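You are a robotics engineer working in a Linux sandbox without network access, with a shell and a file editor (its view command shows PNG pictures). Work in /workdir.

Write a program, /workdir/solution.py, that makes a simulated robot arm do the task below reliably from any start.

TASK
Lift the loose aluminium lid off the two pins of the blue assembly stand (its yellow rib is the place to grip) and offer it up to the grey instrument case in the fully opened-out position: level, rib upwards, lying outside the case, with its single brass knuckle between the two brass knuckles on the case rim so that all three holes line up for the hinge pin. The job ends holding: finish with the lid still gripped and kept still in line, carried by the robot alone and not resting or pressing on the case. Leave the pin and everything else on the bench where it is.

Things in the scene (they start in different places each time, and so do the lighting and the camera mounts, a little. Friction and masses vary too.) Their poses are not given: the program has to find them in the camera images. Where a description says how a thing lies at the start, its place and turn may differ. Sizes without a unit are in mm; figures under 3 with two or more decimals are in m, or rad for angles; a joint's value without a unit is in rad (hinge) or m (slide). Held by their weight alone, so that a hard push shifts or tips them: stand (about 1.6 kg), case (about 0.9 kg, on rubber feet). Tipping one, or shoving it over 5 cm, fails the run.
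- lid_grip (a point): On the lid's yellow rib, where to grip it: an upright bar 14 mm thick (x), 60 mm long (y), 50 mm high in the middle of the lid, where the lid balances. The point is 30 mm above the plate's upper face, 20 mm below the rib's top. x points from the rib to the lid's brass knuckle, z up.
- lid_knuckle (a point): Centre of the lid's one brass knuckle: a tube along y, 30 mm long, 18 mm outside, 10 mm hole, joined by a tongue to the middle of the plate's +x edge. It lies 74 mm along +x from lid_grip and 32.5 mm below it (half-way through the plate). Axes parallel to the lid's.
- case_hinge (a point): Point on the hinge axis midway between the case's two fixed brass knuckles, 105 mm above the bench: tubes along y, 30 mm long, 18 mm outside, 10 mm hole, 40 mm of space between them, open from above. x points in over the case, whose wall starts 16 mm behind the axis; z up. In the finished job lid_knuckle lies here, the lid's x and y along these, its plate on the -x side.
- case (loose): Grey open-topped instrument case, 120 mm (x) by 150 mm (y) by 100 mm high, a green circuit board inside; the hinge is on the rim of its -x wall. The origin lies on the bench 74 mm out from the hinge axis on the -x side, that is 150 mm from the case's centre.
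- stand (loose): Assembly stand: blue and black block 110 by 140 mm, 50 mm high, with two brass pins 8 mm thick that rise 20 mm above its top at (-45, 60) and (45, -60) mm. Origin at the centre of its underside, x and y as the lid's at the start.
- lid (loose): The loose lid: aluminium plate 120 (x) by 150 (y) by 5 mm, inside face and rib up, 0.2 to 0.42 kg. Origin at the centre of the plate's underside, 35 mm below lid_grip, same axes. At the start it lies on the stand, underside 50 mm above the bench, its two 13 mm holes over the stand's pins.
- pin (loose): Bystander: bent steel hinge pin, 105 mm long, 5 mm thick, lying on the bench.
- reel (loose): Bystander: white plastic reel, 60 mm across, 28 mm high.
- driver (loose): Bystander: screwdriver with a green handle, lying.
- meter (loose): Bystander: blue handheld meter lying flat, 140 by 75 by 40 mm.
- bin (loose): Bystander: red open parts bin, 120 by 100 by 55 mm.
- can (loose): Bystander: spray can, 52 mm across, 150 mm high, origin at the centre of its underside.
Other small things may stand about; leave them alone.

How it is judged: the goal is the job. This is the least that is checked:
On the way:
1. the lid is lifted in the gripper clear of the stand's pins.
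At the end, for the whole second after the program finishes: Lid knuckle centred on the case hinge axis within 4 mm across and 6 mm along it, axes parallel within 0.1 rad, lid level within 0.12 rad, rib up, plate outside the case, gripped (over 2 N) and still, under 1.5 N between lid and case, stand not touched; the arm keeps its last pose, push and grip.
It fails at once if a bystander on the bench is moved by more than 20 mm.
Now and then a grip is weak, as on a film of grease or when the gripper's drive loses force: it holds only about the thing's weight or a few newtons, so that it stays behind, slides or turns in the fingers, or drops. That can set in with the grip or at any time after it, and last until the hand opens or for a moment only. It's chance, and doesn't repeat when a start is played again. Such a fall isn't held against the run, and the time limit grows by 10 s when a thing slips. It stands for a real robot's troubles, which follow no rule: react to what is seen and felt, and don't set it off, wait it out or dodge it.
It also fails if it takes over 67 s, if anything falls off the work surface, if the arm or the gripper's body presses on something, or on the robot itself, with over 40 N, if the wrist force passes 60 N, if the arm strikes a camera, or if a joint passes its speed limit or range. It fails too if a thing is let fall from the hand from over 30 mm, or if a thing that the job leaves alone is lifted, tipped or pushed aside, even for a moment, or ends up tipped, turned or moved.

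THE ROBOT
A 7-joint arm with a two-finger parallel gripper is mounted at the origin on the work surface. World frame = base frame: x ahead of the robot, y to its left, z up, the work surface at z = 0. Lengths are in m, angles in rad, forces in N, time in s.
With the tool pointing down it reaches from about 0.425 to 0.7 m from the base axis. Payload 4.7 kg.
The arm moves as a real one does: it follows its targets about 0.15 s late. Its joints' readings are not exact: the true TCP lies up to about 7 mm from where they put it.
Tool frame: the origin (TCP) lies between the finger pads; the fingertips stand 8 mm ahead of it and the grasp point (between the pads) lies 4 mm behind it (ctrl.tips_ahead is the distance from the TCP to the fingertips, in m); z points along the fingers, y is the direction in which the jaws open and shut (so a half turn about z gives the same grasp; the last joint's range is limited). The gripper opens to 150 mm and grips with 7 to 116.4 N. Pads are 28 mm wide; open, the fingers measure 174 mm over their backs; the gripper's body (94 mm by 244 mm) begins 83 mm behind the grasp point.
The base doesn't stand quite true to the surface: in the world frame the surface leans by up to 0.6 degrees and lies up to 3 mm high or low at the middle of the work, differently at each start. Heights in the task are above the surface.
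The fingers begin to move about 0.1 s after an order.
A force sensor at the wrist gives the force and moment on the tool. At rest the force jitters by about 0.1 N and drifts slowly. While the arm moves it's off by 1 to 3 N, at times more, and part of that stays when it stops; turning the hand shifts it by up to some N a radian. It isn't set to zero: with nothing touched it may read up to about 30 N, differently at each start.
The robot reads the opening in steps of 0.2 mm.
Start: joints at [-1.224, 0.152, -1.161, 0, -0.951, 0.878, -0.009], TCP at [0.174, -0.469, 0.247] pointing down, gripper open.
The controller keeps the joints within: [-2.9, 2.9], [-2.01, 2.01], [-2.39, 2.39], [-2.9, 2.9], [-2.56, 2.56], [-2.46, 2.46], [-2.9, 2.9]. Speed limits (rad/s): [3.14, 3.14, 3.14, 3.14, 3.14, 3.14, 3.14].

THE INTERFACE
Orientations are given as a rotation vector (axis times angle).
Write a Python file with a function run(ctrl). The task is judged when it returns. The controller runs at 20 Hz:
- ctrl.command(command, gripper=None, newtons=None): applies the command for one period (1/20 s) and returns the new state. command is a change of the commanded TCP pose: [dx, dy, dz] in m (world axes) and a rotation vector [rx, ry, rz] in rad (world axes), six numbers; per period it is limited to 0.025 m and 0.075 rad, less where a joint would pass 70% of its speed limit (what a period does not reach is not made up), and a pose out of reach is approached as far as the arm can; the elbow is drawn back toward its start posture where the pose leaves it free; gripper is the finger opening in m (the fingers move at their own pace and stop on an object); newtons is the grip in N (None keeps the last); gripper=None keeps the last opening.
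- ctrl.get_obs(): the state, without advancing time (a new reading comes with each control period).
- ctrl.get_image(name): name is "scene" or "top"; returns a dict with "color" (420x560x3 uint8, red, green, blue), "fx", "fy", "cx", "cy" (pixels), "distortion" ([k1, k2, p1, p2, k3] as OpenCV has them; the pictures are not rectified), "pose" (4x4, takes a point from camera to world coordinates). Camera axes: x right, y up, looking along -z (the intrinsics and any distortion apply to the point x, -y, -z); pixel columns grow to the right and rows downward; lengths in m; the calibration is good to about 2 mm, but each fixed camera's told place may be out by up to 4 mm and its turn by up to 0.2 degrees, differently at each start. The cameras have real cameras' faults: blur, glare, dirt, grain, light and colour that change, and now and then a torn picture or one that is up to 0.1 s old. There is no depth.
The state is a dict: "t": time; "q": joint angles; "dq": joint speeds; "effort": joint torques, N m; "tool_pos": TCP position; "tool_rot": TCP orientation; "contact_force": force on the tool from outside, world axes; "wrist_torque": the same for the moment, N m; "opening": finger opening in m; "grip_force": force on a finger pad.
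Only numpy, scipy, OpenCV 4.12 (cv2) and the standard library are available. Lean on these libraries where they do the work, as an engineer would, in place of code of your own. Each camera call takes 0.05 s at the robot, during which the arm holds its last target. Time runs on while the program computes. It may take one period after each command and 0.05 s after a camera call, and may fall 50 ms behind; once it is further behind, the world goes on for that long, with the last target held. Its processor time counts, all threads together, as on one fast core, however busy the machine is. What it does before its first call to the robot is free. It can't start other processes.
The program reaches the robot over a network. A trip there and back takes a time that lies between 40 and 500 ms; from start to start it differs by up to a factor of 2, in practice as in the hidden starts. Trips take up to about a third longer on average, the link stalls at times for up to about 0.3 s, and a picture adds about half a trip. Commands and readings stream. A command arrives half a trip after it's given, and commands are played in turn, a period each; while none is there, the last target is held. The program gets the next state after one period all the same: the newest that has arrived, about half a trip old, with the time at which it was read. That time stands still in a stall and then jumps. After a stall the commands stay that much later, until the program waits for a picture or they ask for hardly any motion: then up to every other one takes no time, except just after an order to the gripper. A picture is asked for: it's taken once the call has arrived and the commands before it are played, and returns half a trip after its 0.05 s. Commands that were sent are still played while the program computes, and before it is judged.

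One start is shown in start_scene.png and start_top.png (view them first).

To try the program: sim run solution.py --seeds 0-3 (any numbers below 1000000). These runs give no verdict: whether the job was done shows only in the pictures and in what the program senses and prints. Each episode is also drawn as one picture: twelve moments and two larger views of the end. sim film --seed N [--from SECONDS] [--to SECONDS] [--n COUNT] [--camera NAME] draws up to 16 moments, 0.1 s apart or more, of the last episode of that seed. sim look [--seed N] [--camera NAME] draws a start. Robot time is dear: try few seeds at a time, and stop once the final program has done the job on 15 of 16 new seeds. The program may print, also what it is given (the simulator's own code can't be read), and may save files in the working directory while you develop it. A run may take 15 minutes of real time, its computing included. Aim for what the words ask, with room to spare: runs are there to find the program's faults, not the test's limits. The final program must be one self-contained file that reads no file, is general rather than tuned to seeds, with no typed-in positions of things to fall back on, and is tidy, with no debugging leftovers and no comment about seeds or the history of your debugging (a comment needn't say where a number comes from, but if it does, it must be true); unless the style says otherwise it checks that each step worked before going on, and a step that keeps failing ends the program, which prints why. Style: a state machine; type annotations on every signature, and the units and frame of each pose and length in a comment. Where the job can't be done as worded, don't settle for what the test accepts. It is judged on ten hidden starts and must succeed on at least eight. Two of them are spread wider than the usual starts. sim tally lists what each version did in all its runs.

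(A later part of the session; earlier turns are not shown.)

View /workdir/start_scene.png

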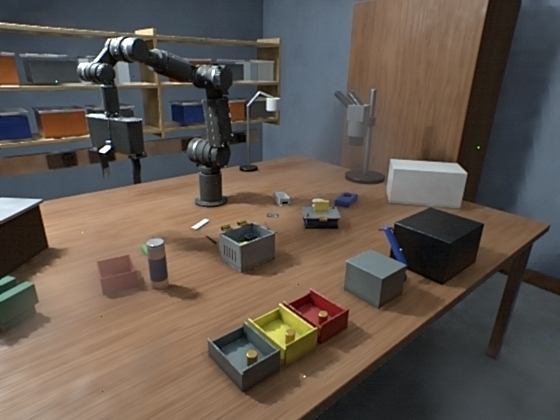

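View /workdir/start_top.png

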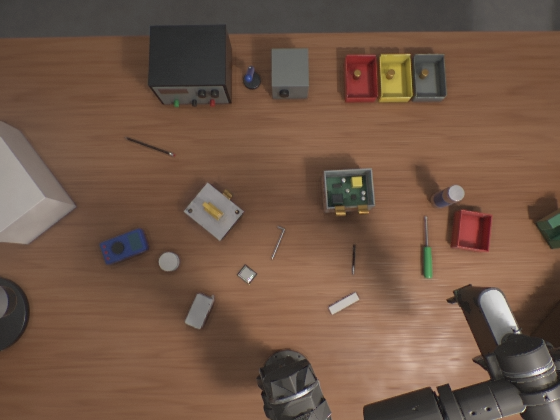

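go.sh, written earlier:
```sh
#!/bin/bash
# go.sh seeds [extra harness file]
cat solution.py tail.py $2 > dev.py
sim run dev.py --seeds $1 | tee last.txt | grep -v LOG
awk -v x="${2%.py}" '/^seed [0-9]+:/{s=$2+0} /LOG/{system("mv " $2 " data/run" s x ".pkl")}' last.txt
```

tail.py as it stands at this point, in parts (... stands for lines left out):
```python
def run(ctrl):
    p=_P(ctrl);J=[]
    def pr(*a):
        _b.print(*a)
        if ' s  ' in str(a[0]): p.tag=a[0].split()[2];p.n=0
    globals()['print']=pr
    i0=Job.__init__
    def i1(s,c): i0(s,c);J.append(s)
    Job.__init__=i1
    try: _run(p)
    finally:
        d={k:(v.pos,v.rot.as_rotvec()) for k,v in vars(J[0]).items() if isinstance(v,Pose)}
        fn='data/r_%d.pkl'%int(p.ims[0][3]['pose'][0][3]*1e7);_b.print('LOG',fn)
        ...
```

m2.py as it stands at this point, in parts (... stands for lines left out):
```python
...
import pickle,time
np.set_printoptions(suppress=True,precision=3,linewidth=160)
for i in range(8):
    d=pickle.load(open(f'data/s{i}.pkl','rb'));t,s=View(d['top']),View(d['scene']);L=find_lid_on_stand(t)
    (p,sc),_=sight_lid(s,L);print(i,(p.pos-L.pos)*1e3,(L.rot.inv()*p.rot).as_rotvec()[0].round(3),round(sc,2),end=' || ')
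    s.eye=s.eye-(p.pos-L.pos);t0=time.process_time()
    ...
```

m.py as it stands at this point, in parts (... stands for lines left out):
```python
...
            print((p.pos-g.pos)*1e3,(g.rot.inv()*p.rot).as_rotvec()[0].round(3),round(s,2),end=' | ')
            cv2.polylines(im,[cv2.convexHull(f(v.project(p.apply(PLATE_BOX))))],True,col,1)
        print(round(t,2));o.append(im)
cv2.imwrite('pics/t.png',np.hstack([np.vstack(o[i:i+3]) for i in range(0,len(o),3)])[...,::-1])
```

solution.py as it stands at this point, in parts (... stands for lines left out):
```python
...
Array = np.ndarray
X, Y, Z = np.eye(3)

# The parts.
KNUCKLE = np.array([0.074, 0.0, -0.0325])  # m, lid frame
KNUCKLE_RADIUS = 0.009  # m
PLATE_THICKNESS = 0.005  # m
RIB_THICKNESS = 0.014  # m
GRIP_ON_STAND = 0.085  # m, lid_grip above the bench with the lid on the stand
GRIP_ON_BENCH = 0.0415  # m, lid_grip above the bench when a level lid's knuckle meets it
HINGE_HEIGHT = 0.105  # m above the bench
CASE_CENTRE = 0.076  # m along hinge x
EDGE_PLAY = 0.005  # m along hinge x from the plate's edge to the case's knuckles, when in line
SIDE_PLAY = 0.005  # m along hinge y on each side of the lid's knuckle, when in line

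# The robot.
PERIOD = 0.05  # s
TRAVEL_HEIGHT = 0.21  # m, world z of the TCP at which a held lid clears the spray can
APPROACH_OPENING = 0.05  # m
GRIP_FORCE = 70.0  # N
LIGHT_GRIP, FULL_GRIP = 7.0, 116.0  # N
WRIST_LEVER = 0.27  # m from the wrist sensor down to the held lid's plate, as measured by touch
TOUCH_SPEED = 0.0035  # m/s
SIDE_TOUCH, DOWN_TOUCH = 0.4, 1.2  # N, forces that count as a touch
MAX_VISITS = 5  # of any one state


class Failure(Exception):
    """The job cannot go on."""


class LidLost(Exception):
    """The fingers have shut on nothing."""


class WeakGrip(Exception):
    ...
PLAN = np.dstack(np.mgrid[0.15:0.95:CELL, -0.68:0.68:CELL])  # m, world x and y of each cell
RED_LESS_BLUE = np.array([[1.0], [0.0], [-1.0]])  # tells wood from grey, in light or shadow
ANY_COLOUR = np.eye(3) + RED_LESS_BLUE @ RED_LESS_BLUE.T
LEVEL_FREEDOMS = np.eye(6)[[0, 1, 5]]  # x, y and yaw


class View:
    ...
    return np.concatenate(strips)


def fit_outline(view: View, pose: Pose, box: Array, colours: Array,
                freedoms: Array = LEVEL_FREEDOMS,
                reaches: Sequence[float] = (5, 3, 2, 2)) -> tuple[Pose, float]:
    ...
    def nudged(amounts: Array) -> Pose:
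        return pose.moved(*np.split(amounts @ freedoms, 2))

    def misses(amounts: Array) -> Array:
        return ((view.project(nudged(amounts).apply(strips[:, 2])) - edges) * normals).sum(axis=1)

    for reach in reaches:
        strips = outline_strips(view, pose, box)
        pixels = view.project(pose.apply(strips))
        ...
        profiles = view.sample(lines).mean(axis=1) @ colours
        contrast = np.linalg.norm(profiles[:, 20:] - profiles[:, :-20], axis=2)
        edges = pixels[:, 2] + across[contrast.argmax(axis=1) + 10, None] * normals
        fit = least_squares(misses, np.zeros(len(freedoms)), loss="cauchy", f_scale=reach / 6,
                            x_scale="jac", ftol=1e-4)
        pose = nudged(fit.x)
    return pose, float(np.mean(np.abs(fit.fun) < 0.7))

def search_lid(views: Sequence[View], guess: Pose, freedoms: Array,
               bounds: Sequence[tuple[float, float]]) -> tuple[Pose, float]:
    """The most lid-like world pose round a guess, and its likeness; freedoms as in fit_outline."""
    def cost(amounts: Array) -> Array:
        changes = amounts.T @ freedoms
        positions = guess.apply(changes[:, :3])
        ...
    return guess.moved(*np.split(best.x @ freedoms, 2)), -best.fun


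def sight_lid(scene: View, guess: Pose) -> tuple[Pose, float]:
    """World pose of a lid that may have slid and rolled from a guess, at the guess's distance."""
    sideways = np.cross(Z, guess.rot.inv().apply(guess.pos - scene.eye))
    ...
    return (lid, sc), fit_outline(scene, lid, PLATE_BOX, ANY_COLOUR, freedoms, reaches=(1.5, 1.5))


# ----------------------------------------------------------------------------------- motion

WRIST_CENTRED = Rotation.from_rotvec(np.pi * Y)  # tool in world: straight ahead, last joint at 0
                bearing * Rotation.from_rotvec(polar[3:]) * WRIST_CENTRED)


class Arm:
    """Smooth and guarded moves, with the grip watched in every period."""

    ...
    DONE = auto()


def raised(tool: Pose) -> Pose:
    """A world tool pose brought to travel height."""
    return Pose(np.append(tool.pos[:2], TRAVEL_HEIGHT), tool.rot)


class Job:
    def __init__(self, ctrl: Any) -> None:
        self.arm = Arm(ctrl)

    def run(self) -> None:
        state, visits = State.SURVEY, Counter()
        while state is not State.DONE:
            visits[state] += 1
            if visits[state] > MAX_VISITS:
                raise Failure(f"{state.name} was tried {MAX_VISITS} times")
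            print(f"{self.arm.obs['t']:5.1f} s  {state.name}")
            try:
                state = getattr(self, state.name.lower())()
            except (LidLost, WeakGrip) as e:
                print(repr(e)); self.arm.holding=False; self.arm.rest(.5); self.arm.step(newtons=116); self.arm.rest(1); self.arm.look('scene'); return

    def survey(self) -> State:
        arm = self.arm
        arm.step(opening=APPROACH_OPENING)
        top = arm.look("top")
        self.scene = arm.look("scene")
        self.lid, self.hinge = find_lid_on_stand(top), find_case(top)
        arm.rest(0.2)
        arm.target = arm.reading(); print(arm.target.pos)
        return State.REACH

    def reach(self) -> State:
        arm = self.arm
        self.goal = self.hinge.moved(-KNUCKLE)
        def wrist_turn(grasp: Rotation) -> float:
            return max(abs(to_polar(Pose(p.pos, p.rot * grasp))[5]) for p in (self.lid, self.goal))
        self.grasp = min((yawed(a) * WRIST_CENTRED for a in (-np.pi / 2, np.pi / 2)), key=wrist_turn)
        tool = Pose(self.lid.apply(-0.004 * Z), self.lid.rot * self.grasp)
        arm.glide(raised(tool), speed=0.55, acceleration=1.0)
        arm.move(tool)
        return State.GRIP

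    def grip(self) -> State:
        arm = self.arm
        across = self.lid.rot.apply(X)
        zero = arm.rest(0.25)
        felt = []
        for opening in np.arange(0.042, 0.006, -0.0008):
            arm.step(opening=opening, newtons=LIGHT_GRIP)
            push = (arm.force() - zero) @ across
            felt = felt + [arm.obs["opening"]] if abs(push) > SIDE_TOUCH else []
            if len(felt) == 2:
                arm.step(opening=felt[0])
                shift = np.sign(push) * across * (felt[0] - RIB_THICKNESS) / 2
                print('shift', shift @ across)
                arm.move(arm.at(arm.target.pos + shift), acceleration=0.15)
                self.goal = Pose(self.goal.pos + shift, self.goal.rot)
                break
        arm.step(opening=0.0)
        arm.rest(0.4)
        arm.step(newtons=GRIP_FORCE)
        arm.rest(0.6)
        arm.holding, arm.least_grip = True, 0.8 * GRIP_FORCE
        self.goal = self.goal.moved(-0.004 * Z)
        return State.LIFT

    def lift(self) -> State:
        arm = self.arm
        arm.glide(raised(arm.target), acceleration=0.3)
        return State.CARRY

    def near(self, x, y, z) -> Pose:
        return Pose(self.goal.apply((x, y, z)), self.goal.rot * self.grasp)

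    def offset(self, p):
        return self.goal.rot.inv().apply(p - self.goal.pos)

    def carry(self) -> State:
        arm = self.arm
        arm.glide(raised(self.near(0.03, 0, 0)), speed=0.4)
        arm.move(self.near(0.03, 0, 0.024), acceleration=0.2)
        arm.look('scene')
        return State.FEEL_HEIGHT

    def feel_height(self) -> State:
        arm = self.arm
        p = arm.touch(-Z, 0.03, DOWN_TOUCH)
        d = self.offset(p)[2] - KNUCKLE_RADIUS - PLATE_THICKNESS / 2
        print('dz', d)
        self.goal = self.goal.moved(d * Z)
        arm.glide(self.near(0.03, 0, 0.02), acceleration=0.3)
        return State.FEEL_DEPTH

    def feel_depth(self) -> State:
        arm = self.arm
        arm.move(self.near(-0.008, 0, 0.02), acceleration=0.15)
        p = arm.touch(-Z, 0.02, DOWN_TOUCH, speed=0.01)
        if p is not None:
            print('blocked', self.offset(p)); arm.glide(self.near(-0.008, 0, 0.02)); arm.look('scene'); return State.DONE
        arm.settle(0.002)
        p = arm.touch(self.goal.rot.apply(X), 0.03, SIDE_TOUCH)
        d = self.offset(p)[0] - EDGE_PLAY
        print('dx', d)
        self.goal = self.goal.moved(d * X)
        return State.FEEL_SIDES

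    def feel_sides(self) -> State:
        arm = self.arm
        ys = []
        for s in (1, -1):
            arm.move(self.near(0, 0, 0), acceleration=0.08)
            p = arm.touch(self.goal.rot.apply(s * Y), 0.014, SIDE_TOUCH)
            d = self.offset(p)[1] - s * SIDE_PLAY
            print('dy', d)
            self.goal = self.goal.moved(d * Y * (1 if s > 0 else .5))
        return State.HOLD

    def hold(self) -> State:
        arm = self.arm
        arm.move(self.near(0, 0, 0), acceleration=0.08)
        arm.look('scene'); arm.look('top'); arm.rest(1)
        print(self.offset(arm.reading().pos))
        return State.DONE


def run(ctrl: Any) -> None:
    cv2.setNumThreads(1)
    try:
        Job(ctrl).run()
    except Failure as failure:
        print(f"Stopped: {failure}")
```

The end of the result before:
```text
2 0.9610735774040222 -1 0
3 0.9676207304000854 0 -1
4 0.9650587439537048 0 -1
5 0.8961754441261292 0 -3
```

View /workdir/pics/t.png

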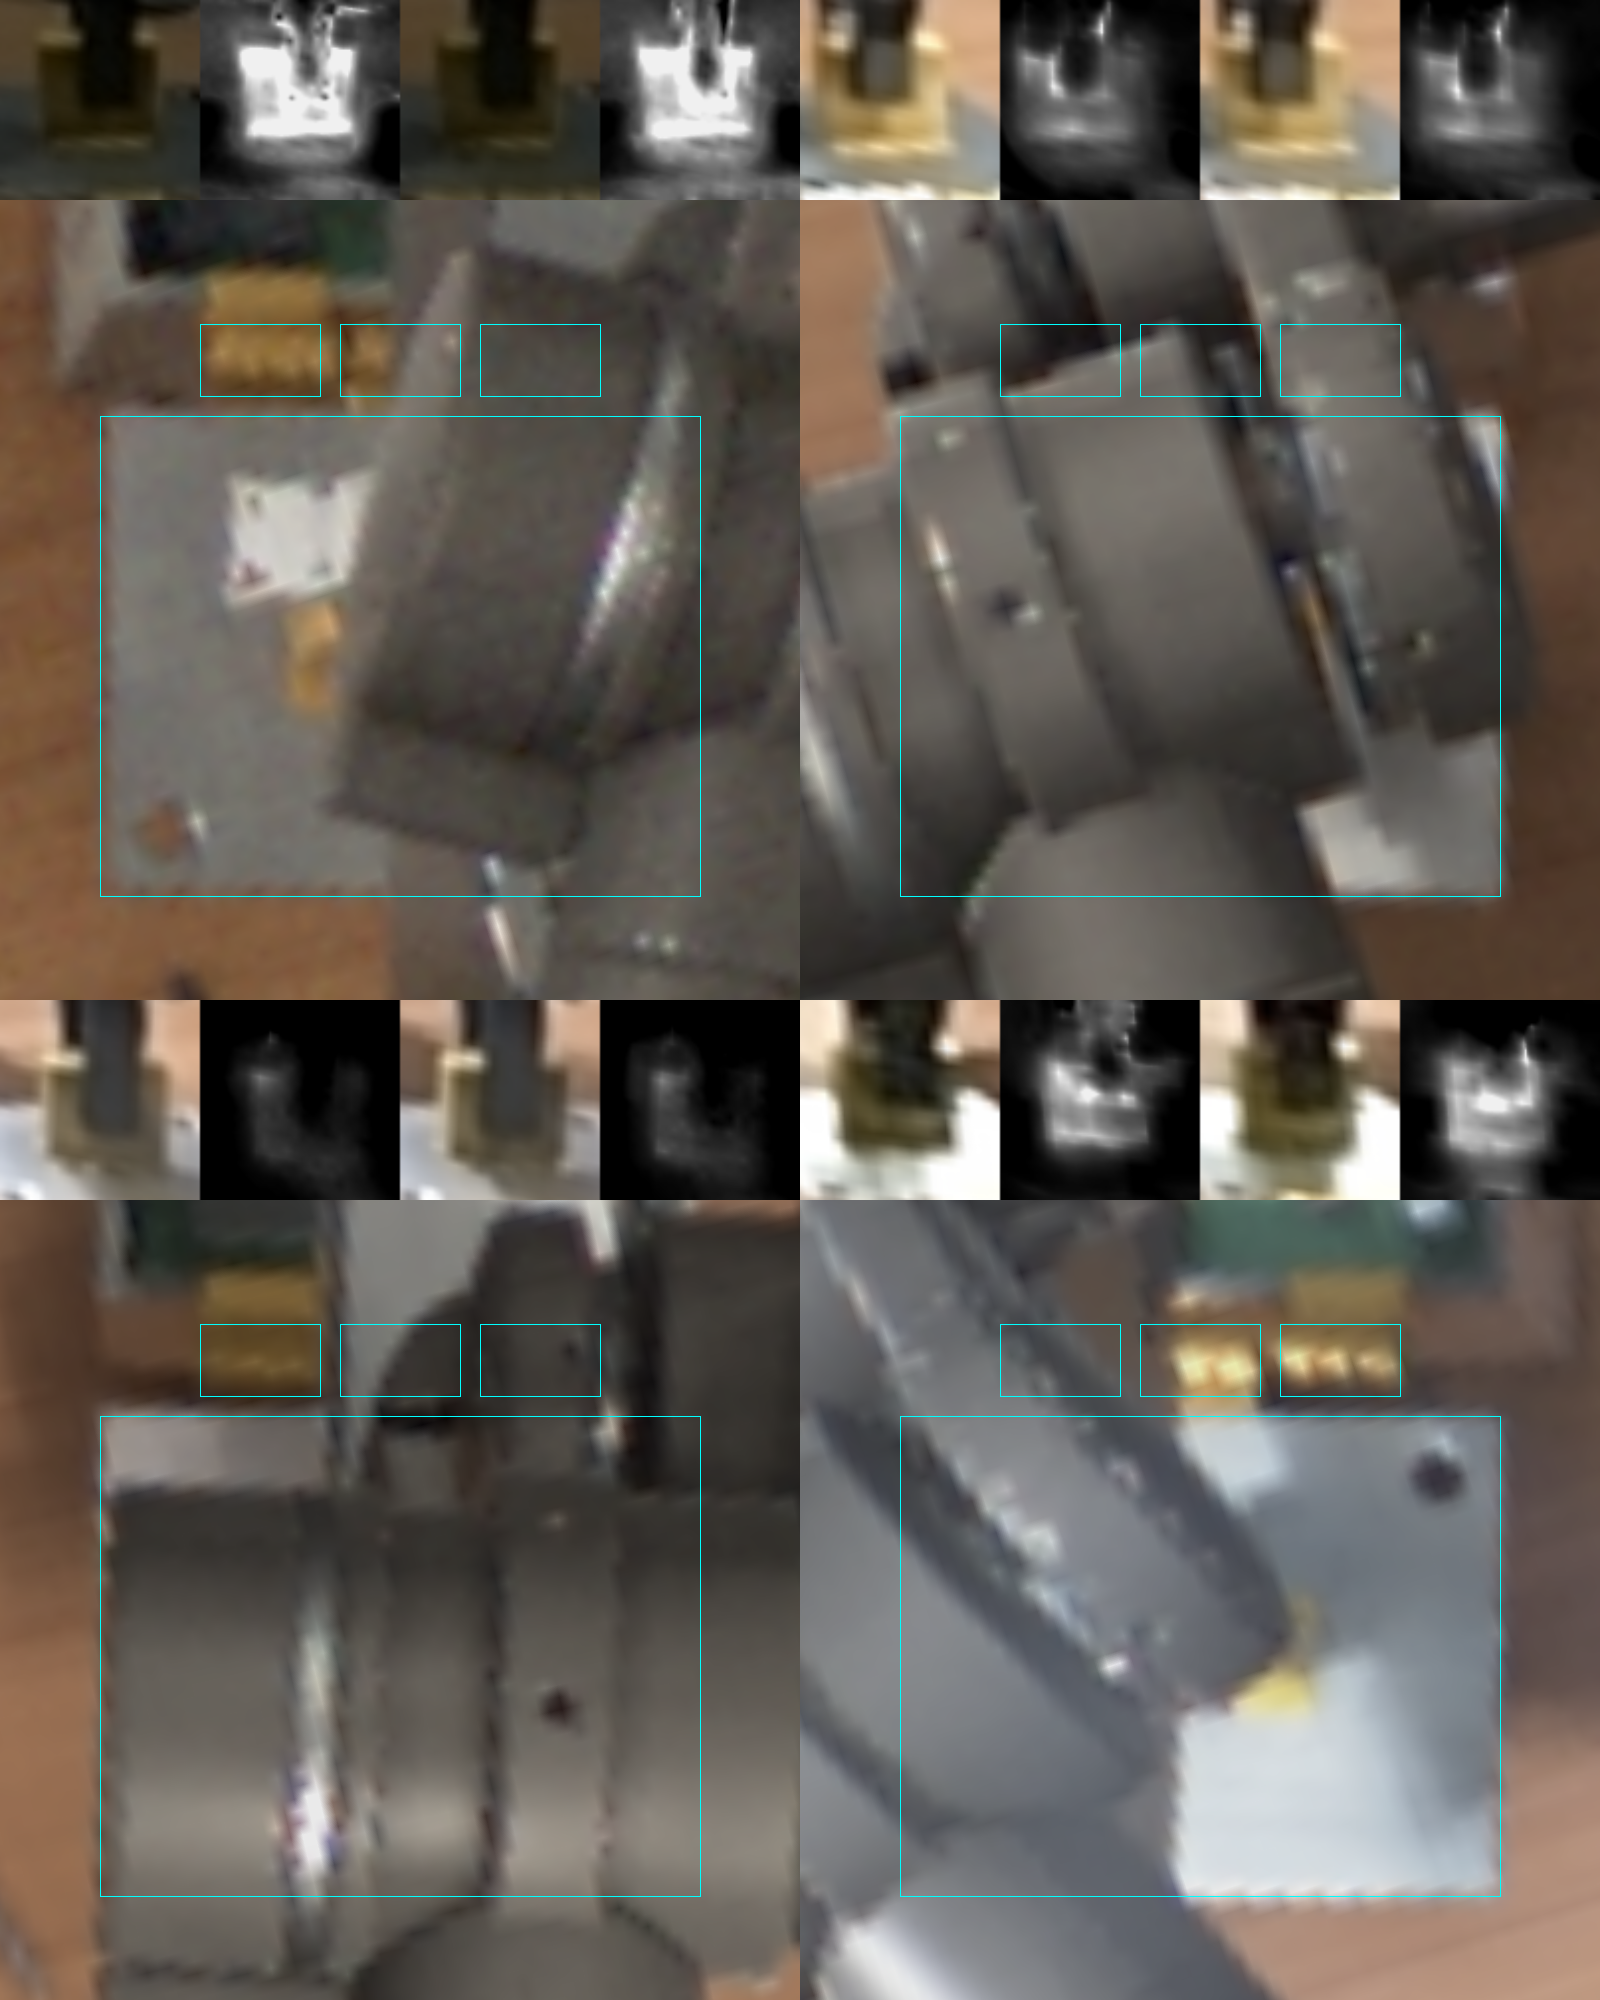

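```bash
cd /workdir; python3 - <<'E'
s=open('solution.py').read()
# fit_outline only needs x, y, yaw
a=s.index('def fit_outline'); b=s.index('    def misses')
s=s[:a]+'''def fit_outline(view: View, pose: Pose, box: Array, colours: Array) -> tuple[Pose, float]:
    """Refine x, y and yaw of a level box's world pose; also gives the share of outline seen."""
    def nudged(amounts: Array) -> Pose:
        return pose.moved((amounts[0], amounts[1], 0), amounts[2] * Z)

'''+s[b:]
s=s.replace("for reach in reaches:","for reach in (5, 3, 2, 2):  # px searched on each side of the outline")
s=s.replace('''np.zeros(len(freedoms)), loss="cauchy", f_scale=reach / 6,
                            x_scale="jac", ftol=1e-4)''','''np.zeros(3), loss="cauchy", f_scale=reach / 6, x_scale="jac")''')
s=s.replace("LEVEL_FREEDOMS = np.eye(6)[[0, 1, 5]]  # x, y and yaw\n","")
s=s.replace('''    """The most lid-like world pose round a guess, and its likeness; freedoms as in fit_outline."""
''','''    """The most lid-like world pose round a guess, and its likeness.

    Each row of freedoms is a way to move, a shift (m) and a turn (rad) in the guess's axes, and
    is taken by an amount within its bounds.
    """
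''')
a=s.index('# The parts.'); b=s.index('class Failure')
s=s[:a]+'''# The parts.
KNUCKLE = np.array([0.074, 0.0, -0.0325])  # m, lid frame
PLATE_THICKNESS = 0.005  # m
PLATE_RADIUS = 0.096  # m from the plate's centre to its corners
RIB_THICKNESS = 0.014  # m
GRIP_ON_STAND = 0.085  # m, lid_grip above the bench with the lid on the stand
GRIP_ON_BENCH = 0.0415  # m, lid_grip above the bench when a level lid's knuckle meets it
HINGE_HEIGHT = 0.105  # m above the bench
HINGE_HALF_LENGTH = 0.05  # m along hinge y to the outer ends of the case's knuckles
CASE_CENTRE = 0.076  # m along hinge x
PLATE_ON_HINGE = 0.0115  # m along hinge z from in line to the plate lying on the case's knuckles
EDGE_PLAY = 0.005  # m along hinge x from in line to the plate's edge meeting them
SIDE_PLAY = 0.005  # m along hinge y from in line to the lid's knuckle meeting one

# The robot.
PERIOD = 0.05  # s
LAG = 0.4  # s allowed for a command to show in the readings
TRAVEL_HEIGHT = 0.21  # m, world z of the TCP at which a held lid clears the spray can
APPROACH_OPENING = 0.056  # m
LIGHT_GRIP, FIRM_GRIP, FULL_GRIP = 7.0, 70.0, 116.0  # N
WEAK_GRIP = 0.8 * FIRM_GRIP  # N
WRIST_LEVER = 0.27  # m from the wrist sensor down to the held lid's plate, as measured by touch
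SIDE_TOUCH, DOWN_TOUCH = 0.4, 1.3  # N, forces that count as a touch
TOUCH_GIVE = 0.0004  # m that the TCP reading runs on before a sideways touch is felt

# The job.
TIME_LIMIT, SLIP_ALLOWANCE = 67.0, 10.0  # s
MAX_VISITS = 6  # of any one state


'''+s[b:]
a=s.index('def sight_lid'); b=s.index('# ----------------------------------------------------------------------------------- motion')
s=s[:a]+'''def sight_lid(scene: View, guess: Pose, max_roll: float) -> Pose:
    """World pose of a lid that may have slid and rolled (rad) from a guess, at its distance.

    Good to several mm only, and now and then misled by what lies behind the lid.
    """
    sideways = np.cross(Z, guess.rot.inv().apply(guess.pos - scene.eye))
    freedoms = np.array([np.r_[sideways / np.linalg.norm(sideways), 0, 0, 0], *np.eye(6)[2:4]])
    bounds = [(-0.025, 0.025), (-0.04, 0.02), (-max_roll, max_roll)]
    return search_lid([scene], guess, freedoms, bounds)[0]


def find_fallen_lid(top: View, scene: View) -> Pose | None:
    """World pose of a lid that lies rib upwards at any height and maybe aslant, if it is seen."""
    plate, _ = match_pattern(top, lid_pattern, 0.035)
    bounds = [(-0.04, 0.04)] * 2 + [(-0.04, 0.08)] + [(-0.8, 0.8)] * 2 + [(-0.3, 0.3)]
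    lid, likeness = search_lid([top, scene], plate.moved(-KNUCKLE[2] * Z), np.eye(6), bounds)
    yaw, *slant = knuckle_forward(top, lid).rot.as_euler("ZYX")
    slant = [angle if abs(angle) > 0.09 else 0.0 for angle in slant]  # less is lost in the noise
    return Pose(lid.pos, Rotation.from_euler("ZYX", [yaw, *slant])) if likeness > 0.42 else None


def find_clear_spot(top: View, near: Array) -> Array | None:
    """World x, y (m) of bare bench within reach that has room for the lid, close to near (m)."""
    hues = np.clip(128 + 100 * np.dstack(chroma(top.plan(0.0))), 0, 255).astype(np.uint8)
    odd = sum(cv2.absdiff(hue, cv2.medianBlur(hue, 71)).astype(np.float32)
              for hue in cv2.split(hues))
    bare = (cv2.blur(odd, (2, 2)) < 16).astype(np.uint8)
    room = CELL * cv2.distanceTransform(bare, cv2.DIST_L2, cv2.DIST_MASK_PRECISE)  # m
    radius = np.linalg.norm(PLAN, axis=2)
    usable = ((room > PLATE_RADIUS + 0.005) & (radius > 0.44) & (radius < 0.66)
              & (np.abs(PLAN[..., 1]) < PLAN[..., 0]))
    merit = np.minimum(room, 0.13) - 0.1 * np.linalg.norm(PLAN - near[:2], axis=2)
    return PLAN[usable][merit[usable].argmax()] if usable.any() else None


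def rib_picture(scene: View, lid: Pose) -> Array:
    """The picture laid out over the rib's plane, a row per mm from z = -75 to 0 mm, lid frame."""
    z, y = np.mgrid[-75:1, -55:56] / 1000
    return scene.sample(scene.project(lid.apply(np.dstack([np.zeros_like(y), y, z]))))


def rib_shift(before: Array, after: Array) -> float:
    """How far (m) the rib's foot, below the fingertips, has moved between two rib pictures."""
    row, column = 27, 10
    foot = before[row:row + 28, column:-column]
    _, _, _, best = cv2.minMaxLoc(cv2.matchTemplate(after, foot, cv2.TM_CCOEFF_NORMED))
    return float(np.hypot(best[0] - column, best[1] - row)) / 1000


'''+s[b:]
a=s.index('class Arm:')
s=s[:a]+'''def raised(tool: Pose) -> Pose:
    """A world tool pose brought to travel height."""
    return Pose(np.append(tool.pos[:2], TRAVEL_HEIGHT), tool.rot)


class Arm:
    """Smooth and guarded moves, with the grip watched in every period."""

    def __init__(self, ctrl: Any) -> None:
        self.ctrl = ctrl
        self.obs = ctrl.get_obs()
        self.target = self.reading()  # commanded world pose of the tool
        self.fresh = True  # whether the last period brought a new reading
        self.holding = False  # whether the lid should be between the fingers
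        self.trusted = False  # whether a weak grip is news, to be raised as WeakGrip
        self.weakened = False  # whether there is such news

    def reading(self) -> Pose:
        """World pose of the tool according to the joints."""
        return Pose(np.array(self.obs["tool_pos"]), Rotation.from_rotvec(self.obs["tool_rot"]))

    def force(self) -> Array:
        """Force low down on the upright tool: N, world axes, with the sensor's offset.

        The level part comes from the wrist's moment, which is much the quieter signal.
        """
        level = np.cross(Z, self.obs["wrist_torque"]) / WRIST_LEVER
        return level + self.obs["contact_force"][2] * Z

    def grips_firmly(self) -> bool:
        """Whether the pads press hard on something as thick as the rib."""
        return (self.obs["grip_force"] > WEAK_GRIP
                and abs(self.obs["opening"] - RIB_THICKNESS) < 0.004)

    def look(self, camera: str, count: int) -> View:
        """Take a number of pictures."""
        return View([self.ctrl.get_image(camera) for _ in range(count)])

    def step(self, target: Pose | None = None, opening: float | None = None,
             newtons: float | None = None) -> None:
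        """One period towards a world tool pose, with an optional finger opening (m) and grip.

        A grip that weakens is squeezed harder at once, but only reported when the arm is slow
        enough to stop without flinging the lid.
        """
        target = target or self.target
        change = np.r_[target.pos - self.target.pos,
                       (target.rot * self.target.rot.inv()).as_rotvec()]
        if self.trusted and not self.weakened and not self.grips_firmly():
            self.weakened, newtons = True, FULL_GRIP
        obs = self.ctrl.command(change, gripper=opening, newtons=newtons)
        self.fresh, self.obs, self.target = obs["t"] > self.obs["t"], obs, target
        if self.holding and obs["opening"] < RIB_THICKNESS / 2:
            self.holding = self.trusted = self.weakened = False
            raise LidLost
        if self.weakened and np.linalg.norm(change[:2]) < 0.05 * PERIOD:
            self.trusted = self.weakened = False
            raise WeakGrip

    def release(self) -> None:
        """Open the fingers."""
        self.holding = self.trusted = self.weakened = False
        self.step(opening=APPROACH_OPENING, newtons=FIRM_GRIP)

    def rest(self, seconds: float) -> Array:
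        """Hold the target; gives the median of force() over that time."""
        forces = []
        for _ in range(round(seconds / PERIOD)):
            self.step()
            forces.append(self.force())
        return np.median(forces, axis=0)

    def shifted(self, shift: Array) -> Pose:
        """The commanded world pose of the tool plus a shift (m, world axes)."""
        return Pose(self.target.pos + shift, self.target.rot)

    def glide(self, goal: Pose, acceleration: float = 0.6, speed: float = 0.4) -> None:
        """Minimum-jerk move to a world tool pose, within about the given m/s^2 and m/s."""
        start = to_polar(self.target)
        change = to_polar(goal) - start
        distance = np.linalg.norm(goal.pos - self.target.pos)
        angle = max(np.linalg.norm(change[3:] + change[1] * Z), 0.8 * np.linalg.norm(change[3:]))
        seconds = max(1.9 * distance / speed, np.sqrt(5.8 * distance / acceleration),
                      1.4 * angle, np.sqrt(2 * angle), PERIOD)
        for s in np.linspace(0, 1, int(np.ceil(seconds / PERIOD)) + 1)[1:]:
            self.step(from_polar(start + change * s**3 * (10 - 15 * s + 6 * s**2)))

    def resync(self) -> None:
        """Wait for the arm to stand still, and take where it stands as the commanded pose."""
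        self.rest(LAG)
        recent = []
        for _ in range(round(1.5 / PERIOD)):
            self.step()
            if self.fresh:
                recent = recent[-4:] + [self.reading().pos]
            if len(recent) == 5 and np.ptp(recent, axis=0).max() < 0.0002:
                break
        self.target = self.reading()

    def move(self, goal: Pose, acceleration: float = 0.6, tolerance: float = 0.002) -> None:
        """Glide (m/s^2) to a world tool pose and see that the TCP stays within a tolerance (m)."""
        for _ in range(3):
            self.glide(goal, acceleration)
            close = 0
            for _ in range(round(1.6 / PERIOD)):
                self.step()
                error = np.linalg.norm(self.reading().pos - goal.pos)
                close = close + self.fresh if error < tolerance else 0
                if close == 3:
                    return
            self.resync()
        raise Failure(f"the arm does not reach {goal.pos.round(3)}")

    def touch(self, direction: Array, distance: float, speed: float, threshold: float,
              zero: Array) -> Array | None:
        """Creep (m/s) along a world direction, up to a distance (m), until a force (N) resists.

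        zero is force() with nothing touched. Gives the TCP's world position (m) at the touch, or
        None if the way was free. The arm pauses at the first sign of force and in a stall of the
        link; only a force that lasts counts.
        """
        steps = int(np.ceil(distance / speed / PERIOD))
        strides = [direction * distance / steps] * steps + [np.zeros(3)] * round(LAG / PERIOD)
        felt = []
        while strides:
            if not self.fresh:
                self.step()
            elif (zero - self.force()) @ direction > threshold * (0.7 if felt else 1.0):
                felt.append(self.reading().pos)
                if len(felt) == 4:
                    return felt[0]
                self.step()
            else:
                felt = []
                self.step(self.shifted(strides.pop(0)))
        return None


# ---------------------------------------------------------------------------- state machine

# Offsets of the lid from its finished pose: m, hinge axes.
WAITING_X = -0.02  # beside the case, where a lid that falls misses it
OVER_HINGE_X = 0.03  # the plate over the case's knuckles
OVER_HINGE_Y = 0.018  # to either side, the plate still over both of them
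ABOVE_GAP_Z = 0.02  # the lid's knuckle clear above the case's
ENTRY_X = -0.006  # on the way down into the gap, the plate's edge well clear
ENTRY_YS = (0.0, 0.007, -0.007, 0.013, -0.013)  # where to try for the gap, in turn


class State(Enum):
    """Each state but DONE is carried out by the method of Job with the same name."""

    SURVEY = auto()
    REACH = auto()
    GRIP = auto()
    LIFT = auto()
    CARRY = auto()
    FEEL_HEIGHT = auto()
    ENTER_GAP = auto()
    FEEL_SIDES = auto()
    FEEL_DEPTH = auto()
    HOLD = auto()
    BACK_OFF = auto()
    SET_DOWN = auto()
    FIND_LID = auto()
    DONE = auto()


class Job:
    """The state machine: each state's method does its step, checks it and names the next."""

    bench: View  # the top camera's last view with the arm out of the way
    lid: Pose  # world, as the top camera has it: where the lid last lay
    hinge: Pose  # world, as the top camera has it
    grasp: Pose  # the tool in the lid frame
    goal: Pose  # world, as the joints have it: the lid's finished pose
    headroom: float  # m along hinge z, kept between plate and hinge before feeling for it
    roll_seen: float  # rad, size of the lid's turn in the fingers according to the scene camera
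    entries: list[float]  # m along hinge y, the places still to try for the gap
    free_force: Array  # N, Arm.force() with the lid held free above the gap
    rib_before: Array  # rib_picture() just after the height was felt

    def __init__(self, ctrl: Any) -> None:
        self.arm = Arm(ctrl)
        self.arm_bias = np.zeros(3)  # m, world: a place by the joints less by the top camera
        self.scene_bias = np.zeros(3)  # m, world: a place by the scene less by the top camera
        self.deadline = TIME_LIMIT  # s
        self.has_fallen = False

    def run(self) -> None:
        """Go from state to state until the job is done; raises Failure if it can't be."""
        state, visits = State.SURVEY, Counter()
        while state is not State.DONE:
            visits[state] += 1
            if visits[state] > MAX_VISITS:
                raise Failure(f"{state.name} has been tried {MAX_VISITS} times")
            if self.time_left() < 0:
                raise Failure(f"out of time before {state.name}")
            print(f"{self.arm.obs['t']:5.1f} s  {state.name}")
            try:
                state = getattr(self, state.name.lower())()
            except WeakGrip:
                state = self.after_slip("the grip has weakened", State.BACK_OFF)
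            except LidLost:
                state = self.after_slip("the lid has left the fingers", State.FIND_LID)

    def retry(self, why: str, state: State) -> State:
        """Say what went wrong on the way to the state that deals with it."""
        print(f"         {why}")
        return state

    def after_slip(self, why: str, state: State) -> State:
        """As retry, for a slip, which earns more time."""
        self.deadline = TIME_LIMIT + SLIP_ALLOWANCE
        return self.retry(why, state)

    def time_left(self) -> float:
        """Seconds to the time limit."""
        return self.deadline - self.arm.obs["t"]

    def look_scene(self) -> View:
        """The scene camera's view, brought in line with the top camera's."""
        scene = self.arm.look("scene", 2)
        scene.eye = scene.eye - self.scene_bias
        return scene

    def tool_for(self, lid: Pose) -> Pose:
        """World pose of the tool that holds the lid at a world pose."""
        return Pose(lid.apply(self.grasp.pos), lid.rot * self.grasp.rot)

    def pick_pose(self) -> Pose:
        """World pose of the tool, by the joints, on the rib where the lid last lay."""
        return self.tool_for(Pose(self.lid.pos + self.arm_bias, self.lid.rot))

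    def near_goal(self, x: float, y: float, z: float) -> Pose:
        """World pose of the tool with the lid off its finished pose by x, y, z (m, hinge axes)."""
        return self.tool_for(self.goal.moved((x, y, z)))

    def off_goal(self, tcp: Array) -> Array:
        """The x, y, z (m, hinge axes) that near_goal takes to a world position of the TCP (m)."""
        return self.goal.rot.inv().apply(tcp - self.near_goal(0, 0, 0).pos)

    def lies_by_hinge(self) -> bool:
        """Whether the lid lies low down by the case, with the hinge in the way above it."""
        offset = self.lid.pos - self.hinge.pos
        return offset[2] < -0.035 and np.linalg.norm(offset[:2]) < 0.18

    def survey(self) -> State:
        """Find the lid and the case."""
        self.arm.release()
        self.bench = self.arm.look("top", 3)
        lid, hinge = find_lid_on_stand(self.bench), find_case(self.bench)
        if lid is None or hinge is None:
            return self.retry(f"the {'case' if lid else 'lid'} is not seen", State.SURVEY)
        self.lid, self.hinge = lid, hinge
        self.scene_bias = sight_lid(self.look_scene(), lid, max_roll=0.01).pos - lid.pos
        return State.REACH

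    def reach(self) -> State:
        """Bring the open fingers round the rib, the way round that suits the last joint."""
        def wrist_turn(grasp: Rotation) -> float:
            ends = (self.lid, self.hinge.moved(-KNUCKLE))
            return max(abs(to_polar(Pose(end.pos, end.rot * grasp))[5]) for end in ends)

        arm = self.arm
        ways = [yawed(angle) * WRIST_CENTRED for angle in (-np.pi / 2, np.pi / 2)]
        # m, lid frame: the pads on lid_grip, or higher to keep the gripper's body above the case.
        height = 0.006 if self.lid.pos[2] < GRIP_ON_STAND - 0.025 else -0.004
        self.grasp = Pose(height * Z, min(ways, key=wrist_turn))
        above = self.pick_pose().moved(-0.042 * Z)
        arm.glide(raised(above), acceleration=1.0, speed=0.55)
        arm.resync()
        if self.has_fallen:
            arm.move(above)
            if arm.touch(above.rot.apply(Z), 0.042, 0.02, 4.0, arm.rest(0.15)) is not None:
                return self.retry("something is in the way of the rib", State.FIND_LID)
        arm.move(self.pick_pose())
        return State.GRIP

    def grip(self) -> State:
        """Close slowly and centre on the rib if a pad meets it first, so as not to drag it."""
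        arm = self.arm
        across = self.lid.rot.apply(X)
        arm.resync()
        zero = arm.rest(0.15)
        felt = []  # m, openings at which one pad pushes
        for opening in np.arange(0.042, 0.008, -0.0009):
            arm.step(opening=opening, newtons=LIGHT_GRIP)
            push = (arm.force() - zero) @ across
            if arm.fresh:
                felt = felt + [arm.obs["opening"]] if abs(push) > SIDE_TOUCH else []
            if len(felt) == 2 and felt[0] > RIB_THICKNESS + 0.003:
                shift = np.sign(push) * across * (felt[0] - RIB_THICKNESS) / 2
                arm.step(opening=felt[0])
                arm.glide(arm.shifted(shift), acceleration=0.15)
                self.arm_bias = self.arm_bias + shift
                break
        arm.step(opening=0.0)
        arm.rest(0.2)
        arm.step(newtons=FIRM_GRIP)
        for _ in range(round(1.0 / PERIOD)):
            arm.step()
            if arm.grips_firmly():
                arm.holding = arm.trusted = True
                return State.LIFT
        if abs(arm.obs["opening"] - RIB_THICKNESS) > 0.004:
            return self.retry("the fingers are not on the rib", State.FIND_LID)
        arm.release()
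        return self.retry("the grip does not come up to force", State.GRIP)

    def lift(self) -> State:
        """Lift straight off the pins; from beside the case, come out from under the hinge first."""
        arm = self.arm
        self.goal = Pose(self.hinge.apply(-KNUCKLE) + self.arm_bias, self.hinge.rot)
        if self.lies_by_hinge():
            arm.glide(arm.shifted(self.hinge.rot.apply((-0.025, 0, 0.035))), acceleration=0.3)
        arm.glide(raised(arm.target), acceleration=0.35)
        return State.CARRY

    def carry(self) -> State:
        """Carry the lid to the case and see how it hangs in the fingers."""
        arm = self.arm
        arm.glide(raised(self.near_goal(WAITING_X, 0, 0)))
        arm.rest(0.15)
        expected = Pose(arm.target.pos - self.arm_bias, self.goal.rot).moved(-self.grasp.pos)
        seen = sight_lid(self.look_scene(), expected, max_roll=0.4)
        sag = expected.pos[2] - seen.pos[2]  # m
        self.roll_seen = abs((expected.rot.inv() * seen.rot).as_rotvec()[0])
        self.goal = Pose(np.append(self.goal.pos[:2], HINGE_HEIGHT - KNUCKLE[2]), self.goal.rot)
        self.headroom = max(0.01, sag + HINGE_HALF_LENGTH * self.roll_seen + 0.006)
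        return State.FEEL_HEIGHT

    def feel_height(self) -> State:
        """Lay the plate on the case's knuckles at two places: that gives its height and roll."""
        arm = self.arm
        sides = (-OVER_HINGE_Y, OVER_HINGE_Y) if self.time_left() > 25 else (0.0,)
        start = PLATE_ON_HINGE + self.headroom
        heights = []
        for side in sides:
            arm.move(self.near_goal(OVER_HINGE_X, side, start), acceleration=0.25)
            tcp = arm.touch(-Z, self.headroom + 0.025, 0.0045, DOWN_TOUCH, arm.rest(0.25))
            if tcp is None:
                return self.retry("the hinge is not under the plate", State.BACK_OFF)
            heights.append(self.off_goal(tcp)[2])
            start = heights[-1] + 0.004 + 2 * OVER_HINGE_Y * self.roll_seen
            arm.glide(self.near_goal(OVER_HINGE_X, side, start), acceleration=0.4)
        roll = (heights[-1] - heights[0]) / (2 * OVER_HINGE_Y)  # rad about lid x
        level_height = np.mean(heights) - HINGE_HALF_LENGTH * abs(roll)
        self.goal = self.goal.moved((level_height - PLATE_ON_HINGE) * Z)
        self.grasp = Pose(self.grasp.pos, Rotation.from_rotvec(-roll * X) * self.grasp.rot)
        if abs(roll) > 0.06:
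            self.headroom, self.roll_seen = 0.008, 0.0
            return self.retry(f"the lid has turned {roll:.2f} rad in the hand", State.FEEL_HEIGHT)
        arm.glide(self.near_goal(OVER_HINGE_X, sides[-1], ABOVE_GAP_Z + 0.002), acceleration=0.4)
        self.entries = list(ENTRY_YS)
        return State.ENTER_GAP

    def enter_gap(self) -> State:
        """Lower the lid's knuckle between the case's, a little short of the axis."""
        arm = self.arm
        if not self.entries:
            raise Failure("the gap between the case's knuckles is not found")
        side = self.entries[0]
        above = (ENTRY_X, side, ABOVE_GAP_Z)
        arm.move(self.near_goal(*above), acceleration=0.2)
        self.rib_before = rib_picture(self.look_scene(), self.hinge.moved(above - KNUCKLE))
        self.free_force = arm.rest(0.25)
        tcp = arm.touch(-Z, ABOVE_GAP_Z, 0.008, DOWN_TOUCH, self.free_force)
        if tcp is None:
            self.goal = self.goal.moved(side * Y)
            return State.FEEL_SIDES
        arm.glide(self.near_goal(*above), acceleration=0.4)
        if self.off_goal(tcp)[2] < PLATE_ON_HINGE - 0.001 and side == 0:
            self.goal = self.goal.moved(-0.003 * X)  # it may have been the plate's edge
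        self.entries.pop(0)
        return self.retry("the lid has landed on a knuckle", State.ENTER_GAP)

    def feel_sides(self) -> State:
        """Touch the knuckle on either side and take the middle; one side must do if time is short."""
        arm = self.arm
        if self.time_left() < 9:
            return State.FEEL_DEPTH
        for side, weight in ((1, 1.0), (-1, 0.5)):
            tcp = arm.touch(self.goal.rot.apply(side * Y), 0.014, 0.0035, SIDE_TOUCH,
                            self.free_force)
            if tcp is None:
                return self.retry("there is no knuckle beside the lid's", State.BACK_OFF)
            error = self.off_goal(tcp)[1] - side * (SIDE_PLAY + TOUCH_GIVE)  # m along hinge y
            if side < 0 and abs(error) > 0.004:
                return self.retry("the gap has not the hinge's width", State.BACK_OFF)
            self.goal = self.goal.moved(weight * error * Y)
            arm.move(self.near_goal(ENTRY_X, 0, 0), acceleration=0.12)
            if self.time_left() < 11:
                break
        return State.FEEL_DEPTH

    def feel_depth(self) -> State:
        """Touch the case's knuckles with the plate's edge."""
        tcp = self.arm.touch(self.goal.rot.apply(X), 0.028, 0.003, SIDE_TOUCH, self.free_force)
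        if tcp is None:
            return self.retry("the plate's edge meets nothing", State.BACK_OFF)
        self.goal = self.goal.moved((self.off_goal(tcp)[0] - EDGE_PLAY - TOUCH_GIVE) * X)
        return State.HOLD

    def hold(self) -> State:
        """Come to rest in line; check that the lid hangs free and has not slid meanwhile."""
        arm = self.arm
        arm.move(self.near_goal(0, 0, 0), acceleration=0.12, tolerance=0.001)
        if self.time_left() > 20:
            rib = rib_picture(self.look_scene(), self.hinge.moved(-KNUCKLE))
            if rib_shift(self.rib_before, rib) > 0.0025:
                return self.retry("the lid seems to have slid in the fingers", State.BACK_OFF)
        load = arm.rest(0.4) - self.free_force
        if np.linalg.norm(load[:2]) > SIDE_TOUCH or abs(load[2]) > DOWN_TOUCH:
            return self.retry("the lid bears on something", State.BACK_OFF)
        print("The lid is held in line with the hinge.")
        return State.DONE

    def above_pick(self) -> bool:
        """Whether the lid is still straight above where it was picked up."""
        return np.linalg.norm((self.arm.target.pos - self.pick_pose().pos)[:2]) < 0.003

    def back_off(self) -> State:
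        """Get clear of the case; start again from there if the grip is firm, or else renew it."""
        arm = self.arm
        if self.above_pick():
            arm.rest(LAG)
        elif arm.target.pos[2] < TRAVEL_HEIGHT - 0.025:
            arm.glide(arm.shifted(0.025 * Z), acceleration=0.3)
            arm.glide(raised(self.near_goal(WAITING_X, 0, 0)), acceleration=0.3)
        if not arm.grips_firmly():
            return State.SET_DOWN
        arm.trusted = True
        return State.LIFT if self.above_pick() else State.CARRY

    def set_down(self) -> State:
        """Put the lid back, or on bare bench if it has been carried off, and let go of it."""
        arm = self.arm
        if not self.above_pick():
            spot = find_clear_spot(self.bench, arm.target.pos)
            if spot is not None:
                self.lid = Pose(np.append(spot, GRIP_ON_BENCH), self.goal.rot)
            arm.glide(raised(self.pick_pose()), acceleration=0.4)
        down = self.pick_pose()
        room = min(arm.target.pos[2] - down.pos[2], 0.035)  # m, for a lid that hangs low
        arm.move(Pose(down.pos + room * Z, down.rot), acceleration=0.4)
        tcp = down.pos
        if room > 0.003:
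            tcp = arm.touch(-Z, room + 0.02, 0.016, 2.0, arm.rest(0.15))
        if tcp is None:
            raise Failure("there is nothing to set the lid down on")
        arm.release()
        arm.rest(LAG)
        if tcp[2] > down.pos[2] + 0.012:
            return self.retry("the lid has come down high and may lie aslant", State.FIND_LID)
        arm.move(down, acceleration=0.2)
        return State.GRIP

    def find_lid(self) -> State:
        """Swing the empty hand out of the cameras' way and find the lid and the case afresh."""
        arm = self.arm
        arm.release()
        arm.glide(raised(arm.target), acceleration=1.0)
        _, bearing, *_, wrist = to_polar(arm.target)
        aside = np.array([0.48, bearing - np.copysign(0.7, bearing), TRAVEL_HEIGHT, 0, 0, wrist])
        arm.glide(from_polar(aside), acceleration=1.2, speed=0.55)
        self.bench = arm.look("top", 2)
        lid = find_fallen_lid(self.bench, self.look_scene())
        if lid is None:
            return self.retry("the lid is not seen lying rib upwards", State.FIND_LID)
        self.lid, self.hinge, self.has_fallen = lid, find_case(self.bench) or self.hinge, True
        return State.REACH


def run(ctrl: Any) -> None:
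    """Do the job, or print why it had to be given up."""
    cv2.setNumThreads(1)
    try:
        Job(ctrl).run()
    except Failure as failure:
        print(f"Stopped: {failure}.")
'''
open('solution.py','w').write(s)
t=open('tail.py').read()
t=t.replace("        _b.print(*a)\n","""        j=J[0];x=''
        if hasattr(j,'goal'):
            x=(1e3*j.hinge.rot.inv().apply(j.goal.pos-j.hinge.apply(-KNUCKLE)-j.arm_bias)).round(1)
        if 'LIFT' in str(a[0]): x=('bias',(j.arm_bias*1e3).round(1))
        if 'REACH' in str(a[0]): x='lid %s %s hinge %s %.2f'%(j.lid.pos.round(3),j.lid.rot.as_euler('ZYX').round(2),j.hinge.pos.round(4),j.hinge.rot.as_rotvec()[2])
        if 'HEIGHT' in str(a[0]): x='headroom %.1f rollseen %.3f'%(j.headroom*1e3,j.roll_seen)
        if 'ENTER' in str(a[0]): x='%s roll %.3f'%(x,j.grasp.rot.apply(Z)[1])
        _b.print(*a,x)
""")
t=t.replace("    try: _run(p)\n","""    rs=rib_shift
    def rs2(a,b):
        r=rs(a,b);_b.print('         rib shift',round(r*1e3,1));return r
    globals()['rib_shift']=rs2
    try:
        _run(p);p.tag='AFTER';t=p.get_obs()['t']
        q=np.array([p.command(np.zeros(6))['tool_pos'] for _ in range(12)]);p.get_image('top');p.get_image('scene');q=np.vstack([q,p.command(np.zeros(6))['tool_pos']])
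        _b.print('end t %.1f drift'%t,(np.ptp(q,axis=0)*1e3).round(2),'off',(J[0].off_goal(q[-1])*1e3).round(1),'grip',round(p.log[-1]['grip_force'],1))
""")
open('tail.py','w').write(t)
E
cat > m2.py <<'E'
from solution import *
import pickle,time
o=[]
for i in range(8):
    d=pickle.load(open(f'data/s{i}.pkl','rb'));t=View(d['top']);C=find_case(t);t0=time.process_time();s=find_clear_spot(t,C.apply(-KNUCKLE));print(s,time.process_time()-t0)
    im=t.rgb.astype(np.uint8)
    if s is not None: cv2.polylines(im,[t.project(Pose(np.r_[s,.04],C.rot).apply(PLATE_CORNERS)).astype(np.int32)],True,(0,255,255))
    o.append(im[90:370,60:510])
cv2.imwrite('pics/t.png',np.vstack([np.hstack(o[:4]),np.hstack(o[4:])])[...,::-1])
E
python3 m2.py; ./go.sh 6-9
```

View /workdir/pics/t.png

```text
[ 0.43  -0.096] 0.0088549619999998
[0.482 0.28 ] 0.00862635200000006
[ 0.602 -0.104] 0.008845795000000045
[0.538 0.16 ] 0.008888074999999773
[ 0.422 -0.128] 0.008982341999999921
[0.514 0.252] 0.008423674999999964
[ 0.466 -0.332] 0.008773205000000228
[0.518 0.224] 0.00891434499999999
seed 6: ran (68.16 s, 0.88 s of it while the program computed)
  peaks (forces smoothed over 0.04 s; joint_speed as a share of its limit): {'wrist_N': 10.58, 'joint_speed': 0.26}
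  printed:
      0.0 s  SURVEY 
      0.0 s  REACH lid [0.459 0.259 0.085] [0. 0. 0.] hinge [ 0.5343 -0.1625  0.105 ] -0.11
      8.7 s  GRIP 
     11.9 s  LIFT ('bias', array([0., 0., 0.]))
     13.4 s  CARRY [0. 0. 0.]
     15.5 s  FEEL_HEIGHT headroom 10.0 rollseen 0.017
     25.9 s  ENTER_GAP [ 0.   0.  -1.7] roll 0.004
     31.1 s  FEEL_SIDES [ 0.   0.  -1.7]
     40.0 s  FEEL_DEPTH [ 0.   4.4 -1.7]
     44.0 s  HOLD [-1.9  4.4 -1.7]
             rib shift 4.1
             the lid seems to have slid in the fingers [-1.9  4.4 -1.7]
     45.3 s  BACK_OFF [-1.9  4.4 -1.7]
     47.7 s  CARRY [-1.9  4.4 -1.7]
     47.9 s  FEEL_HEIGHT headroom 10.0 rollseen 0.014
     54.2 s  ENTER_GAP [-1.9  4.4 -1.6] roll 0.004
     59.3 s  FEEL_SIDES [-1.9  4.4 -1.6]
     59.3 s  FEEL_DEPTH [-1.9  4.4 -1.6]
     63.7 s  HOLD [-1.9  4.4 -1.6]
    The lid is held in line with the hinge. [-1.9  4.4 -1.6]
    end t 65.4 drift [0.37 0.12 0.02] off [-0.2 -0.2 -0. ] grip 69.8
seed 7: ran (44.45 s, 0.86 s of it while the program computed)
  peaks (forces smoothed over 0.04 s; joint_speed as a share of its limit): {'wrist_N': 7.51, 'joint_speed': 0.25}
  printed:
      0.0 s  SURVEY 
      0.0 s  REACH lid [ 0.529 -0.116  0.085] [-0.45  0.    0.  ] hinge [0.6155 0.2668 0.105 ] 0.23
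      7.5 s  GRIP 
     10.8 s  LIFT ('bias', array([-1.8,  0.9,  0. ]))
     12.3 s  CARRY [0. 0. 0.]
     14.3 s  FEEL_HEIGHT headroom 10.1 rollseen 0.092
     24.1 s  ENTER_GAP [0.  0.  0.2] roll -0.005
     29.1 s  FEEL_SIDES [0.  0.  0.2]
     35.1 s  FEEL_DEPTH [ 0.  -2.3  0.2]
     39.7 s  HOLD [ 0.3 -2.3  0.2]
             rib shift 2.0
    The lid is held in line with the hinge. [ 0.3 -2.3  0.2]
    end t 41.9 drift [0.04 0.02 0.04] off [-0.1  0.1 -0. ] grip 70.0
seed 8: ran (71.83 s, 0.9 s of it while the program computed)
  peaks (forces smoothed over 0.04 s; joint_speed as a share of its limit): {'wrist_N': 8.37, 'joint_speed': 0.23}
  printed:
      0.0 s  SURVEY 
      0.0 s  REACH lid [0.618 0.167 0.085] [-0.06  0.    0.  ] hinge [ 0.638  -0.1699  0.105 ] -0.09
      9.3 s  GRIP 
     13.1 s  LIFT ('bias', array([-3.6,  0.2,  0. ]))
     14.6 s  CARRY [-0. -0.  0.]
     16.6 s  FEEL_HEIGHT headroom 10.0 rollseen 0.024
             the grip has weakened [-0. -0.  0.]
     22.0 s  BACK_OFF [-0. -0.  0.]
     23.8 s  SET_DOWN [-0. -0.  0.]
     30.6 s  GRIP [-0. -0.  0.]
     33.8 s  LIFT ('bias', array([-3.6,  0.2,  0. ]))
     36.2 s  CARRY [-0. -0.  0.]
     37.1 s  FEEL_HEIGHT headroom 10.0 rollseen 0.018
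     48.7 s  ENTER_GAP [-0.  -0.   2.3] roll 0.001
     53.9 s  FEEL_SIDES [-0.  -0.   2.3]
     62.0 s  FEEL_DEPTH [-0.   2.4  2.3]
     67.2 s  HOLD [2.6 2.4 2.3]
    The lid is held in line with the hinge. [2.6 2.4 2.3]
    end t 69.1 drift [0.41 0.11 0.03] off [ 0.1 -0.3  0. ] grip 69.2
seed 9: ran (48.3 s, 0.9 s of it while the program computed)
  peaks (forces smoothed over 0.04 s; joint_speed as a share of its limit): {'wrist_N': 6.3, 'joint_speed': 0.26}
  printed:
      0.0 s  SURVEY 
      0.0 s  REACH lid [ 0.619 -0.269  0.085] [0.48 0.   0.  ] hinge [0.7016 0.1672 0.105 ] 0.29
      7.7 s  GRIP 
     11.5 s  LIFT ('bias', array([-1.9, -1. ,  0. ]))
     13.0 s  CARRY [ 0. -0.  0.]
     15.1 s  FEEL_HEIGHT headroom 10.0 rollseen 0.065
     27.9 s  ENTER_GAP [ 0.  -0.  -0.9] roll -0.004
     33.4 s  FEEL_SIDES [ 0.  -0.  -0.9]
     39.8 s  FEEL_DEPTH [ 0.   2.4 -0.9]
     43.5 s  HOLD [-2.1  2.4 -0.9]
             rib shift 1.4
    The lid is held in line with the hinge. [-2.1  2.4 -0.9]
    end t 45.6 drift [0.03 0.01 0.01] off [-0.1  0.4 -0.2] grip 60.3
seed 6 drawn, picture: /workdir/pics/film_18_6.png
seed 7 drawn, picture: /workdir/pics/film_18_7.png
seed 8 drawn, picture: /workdir/pics/film_18_8.png
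seed 9 drawn, picture: /workdir/pics/film_18_9.png
4 run
```

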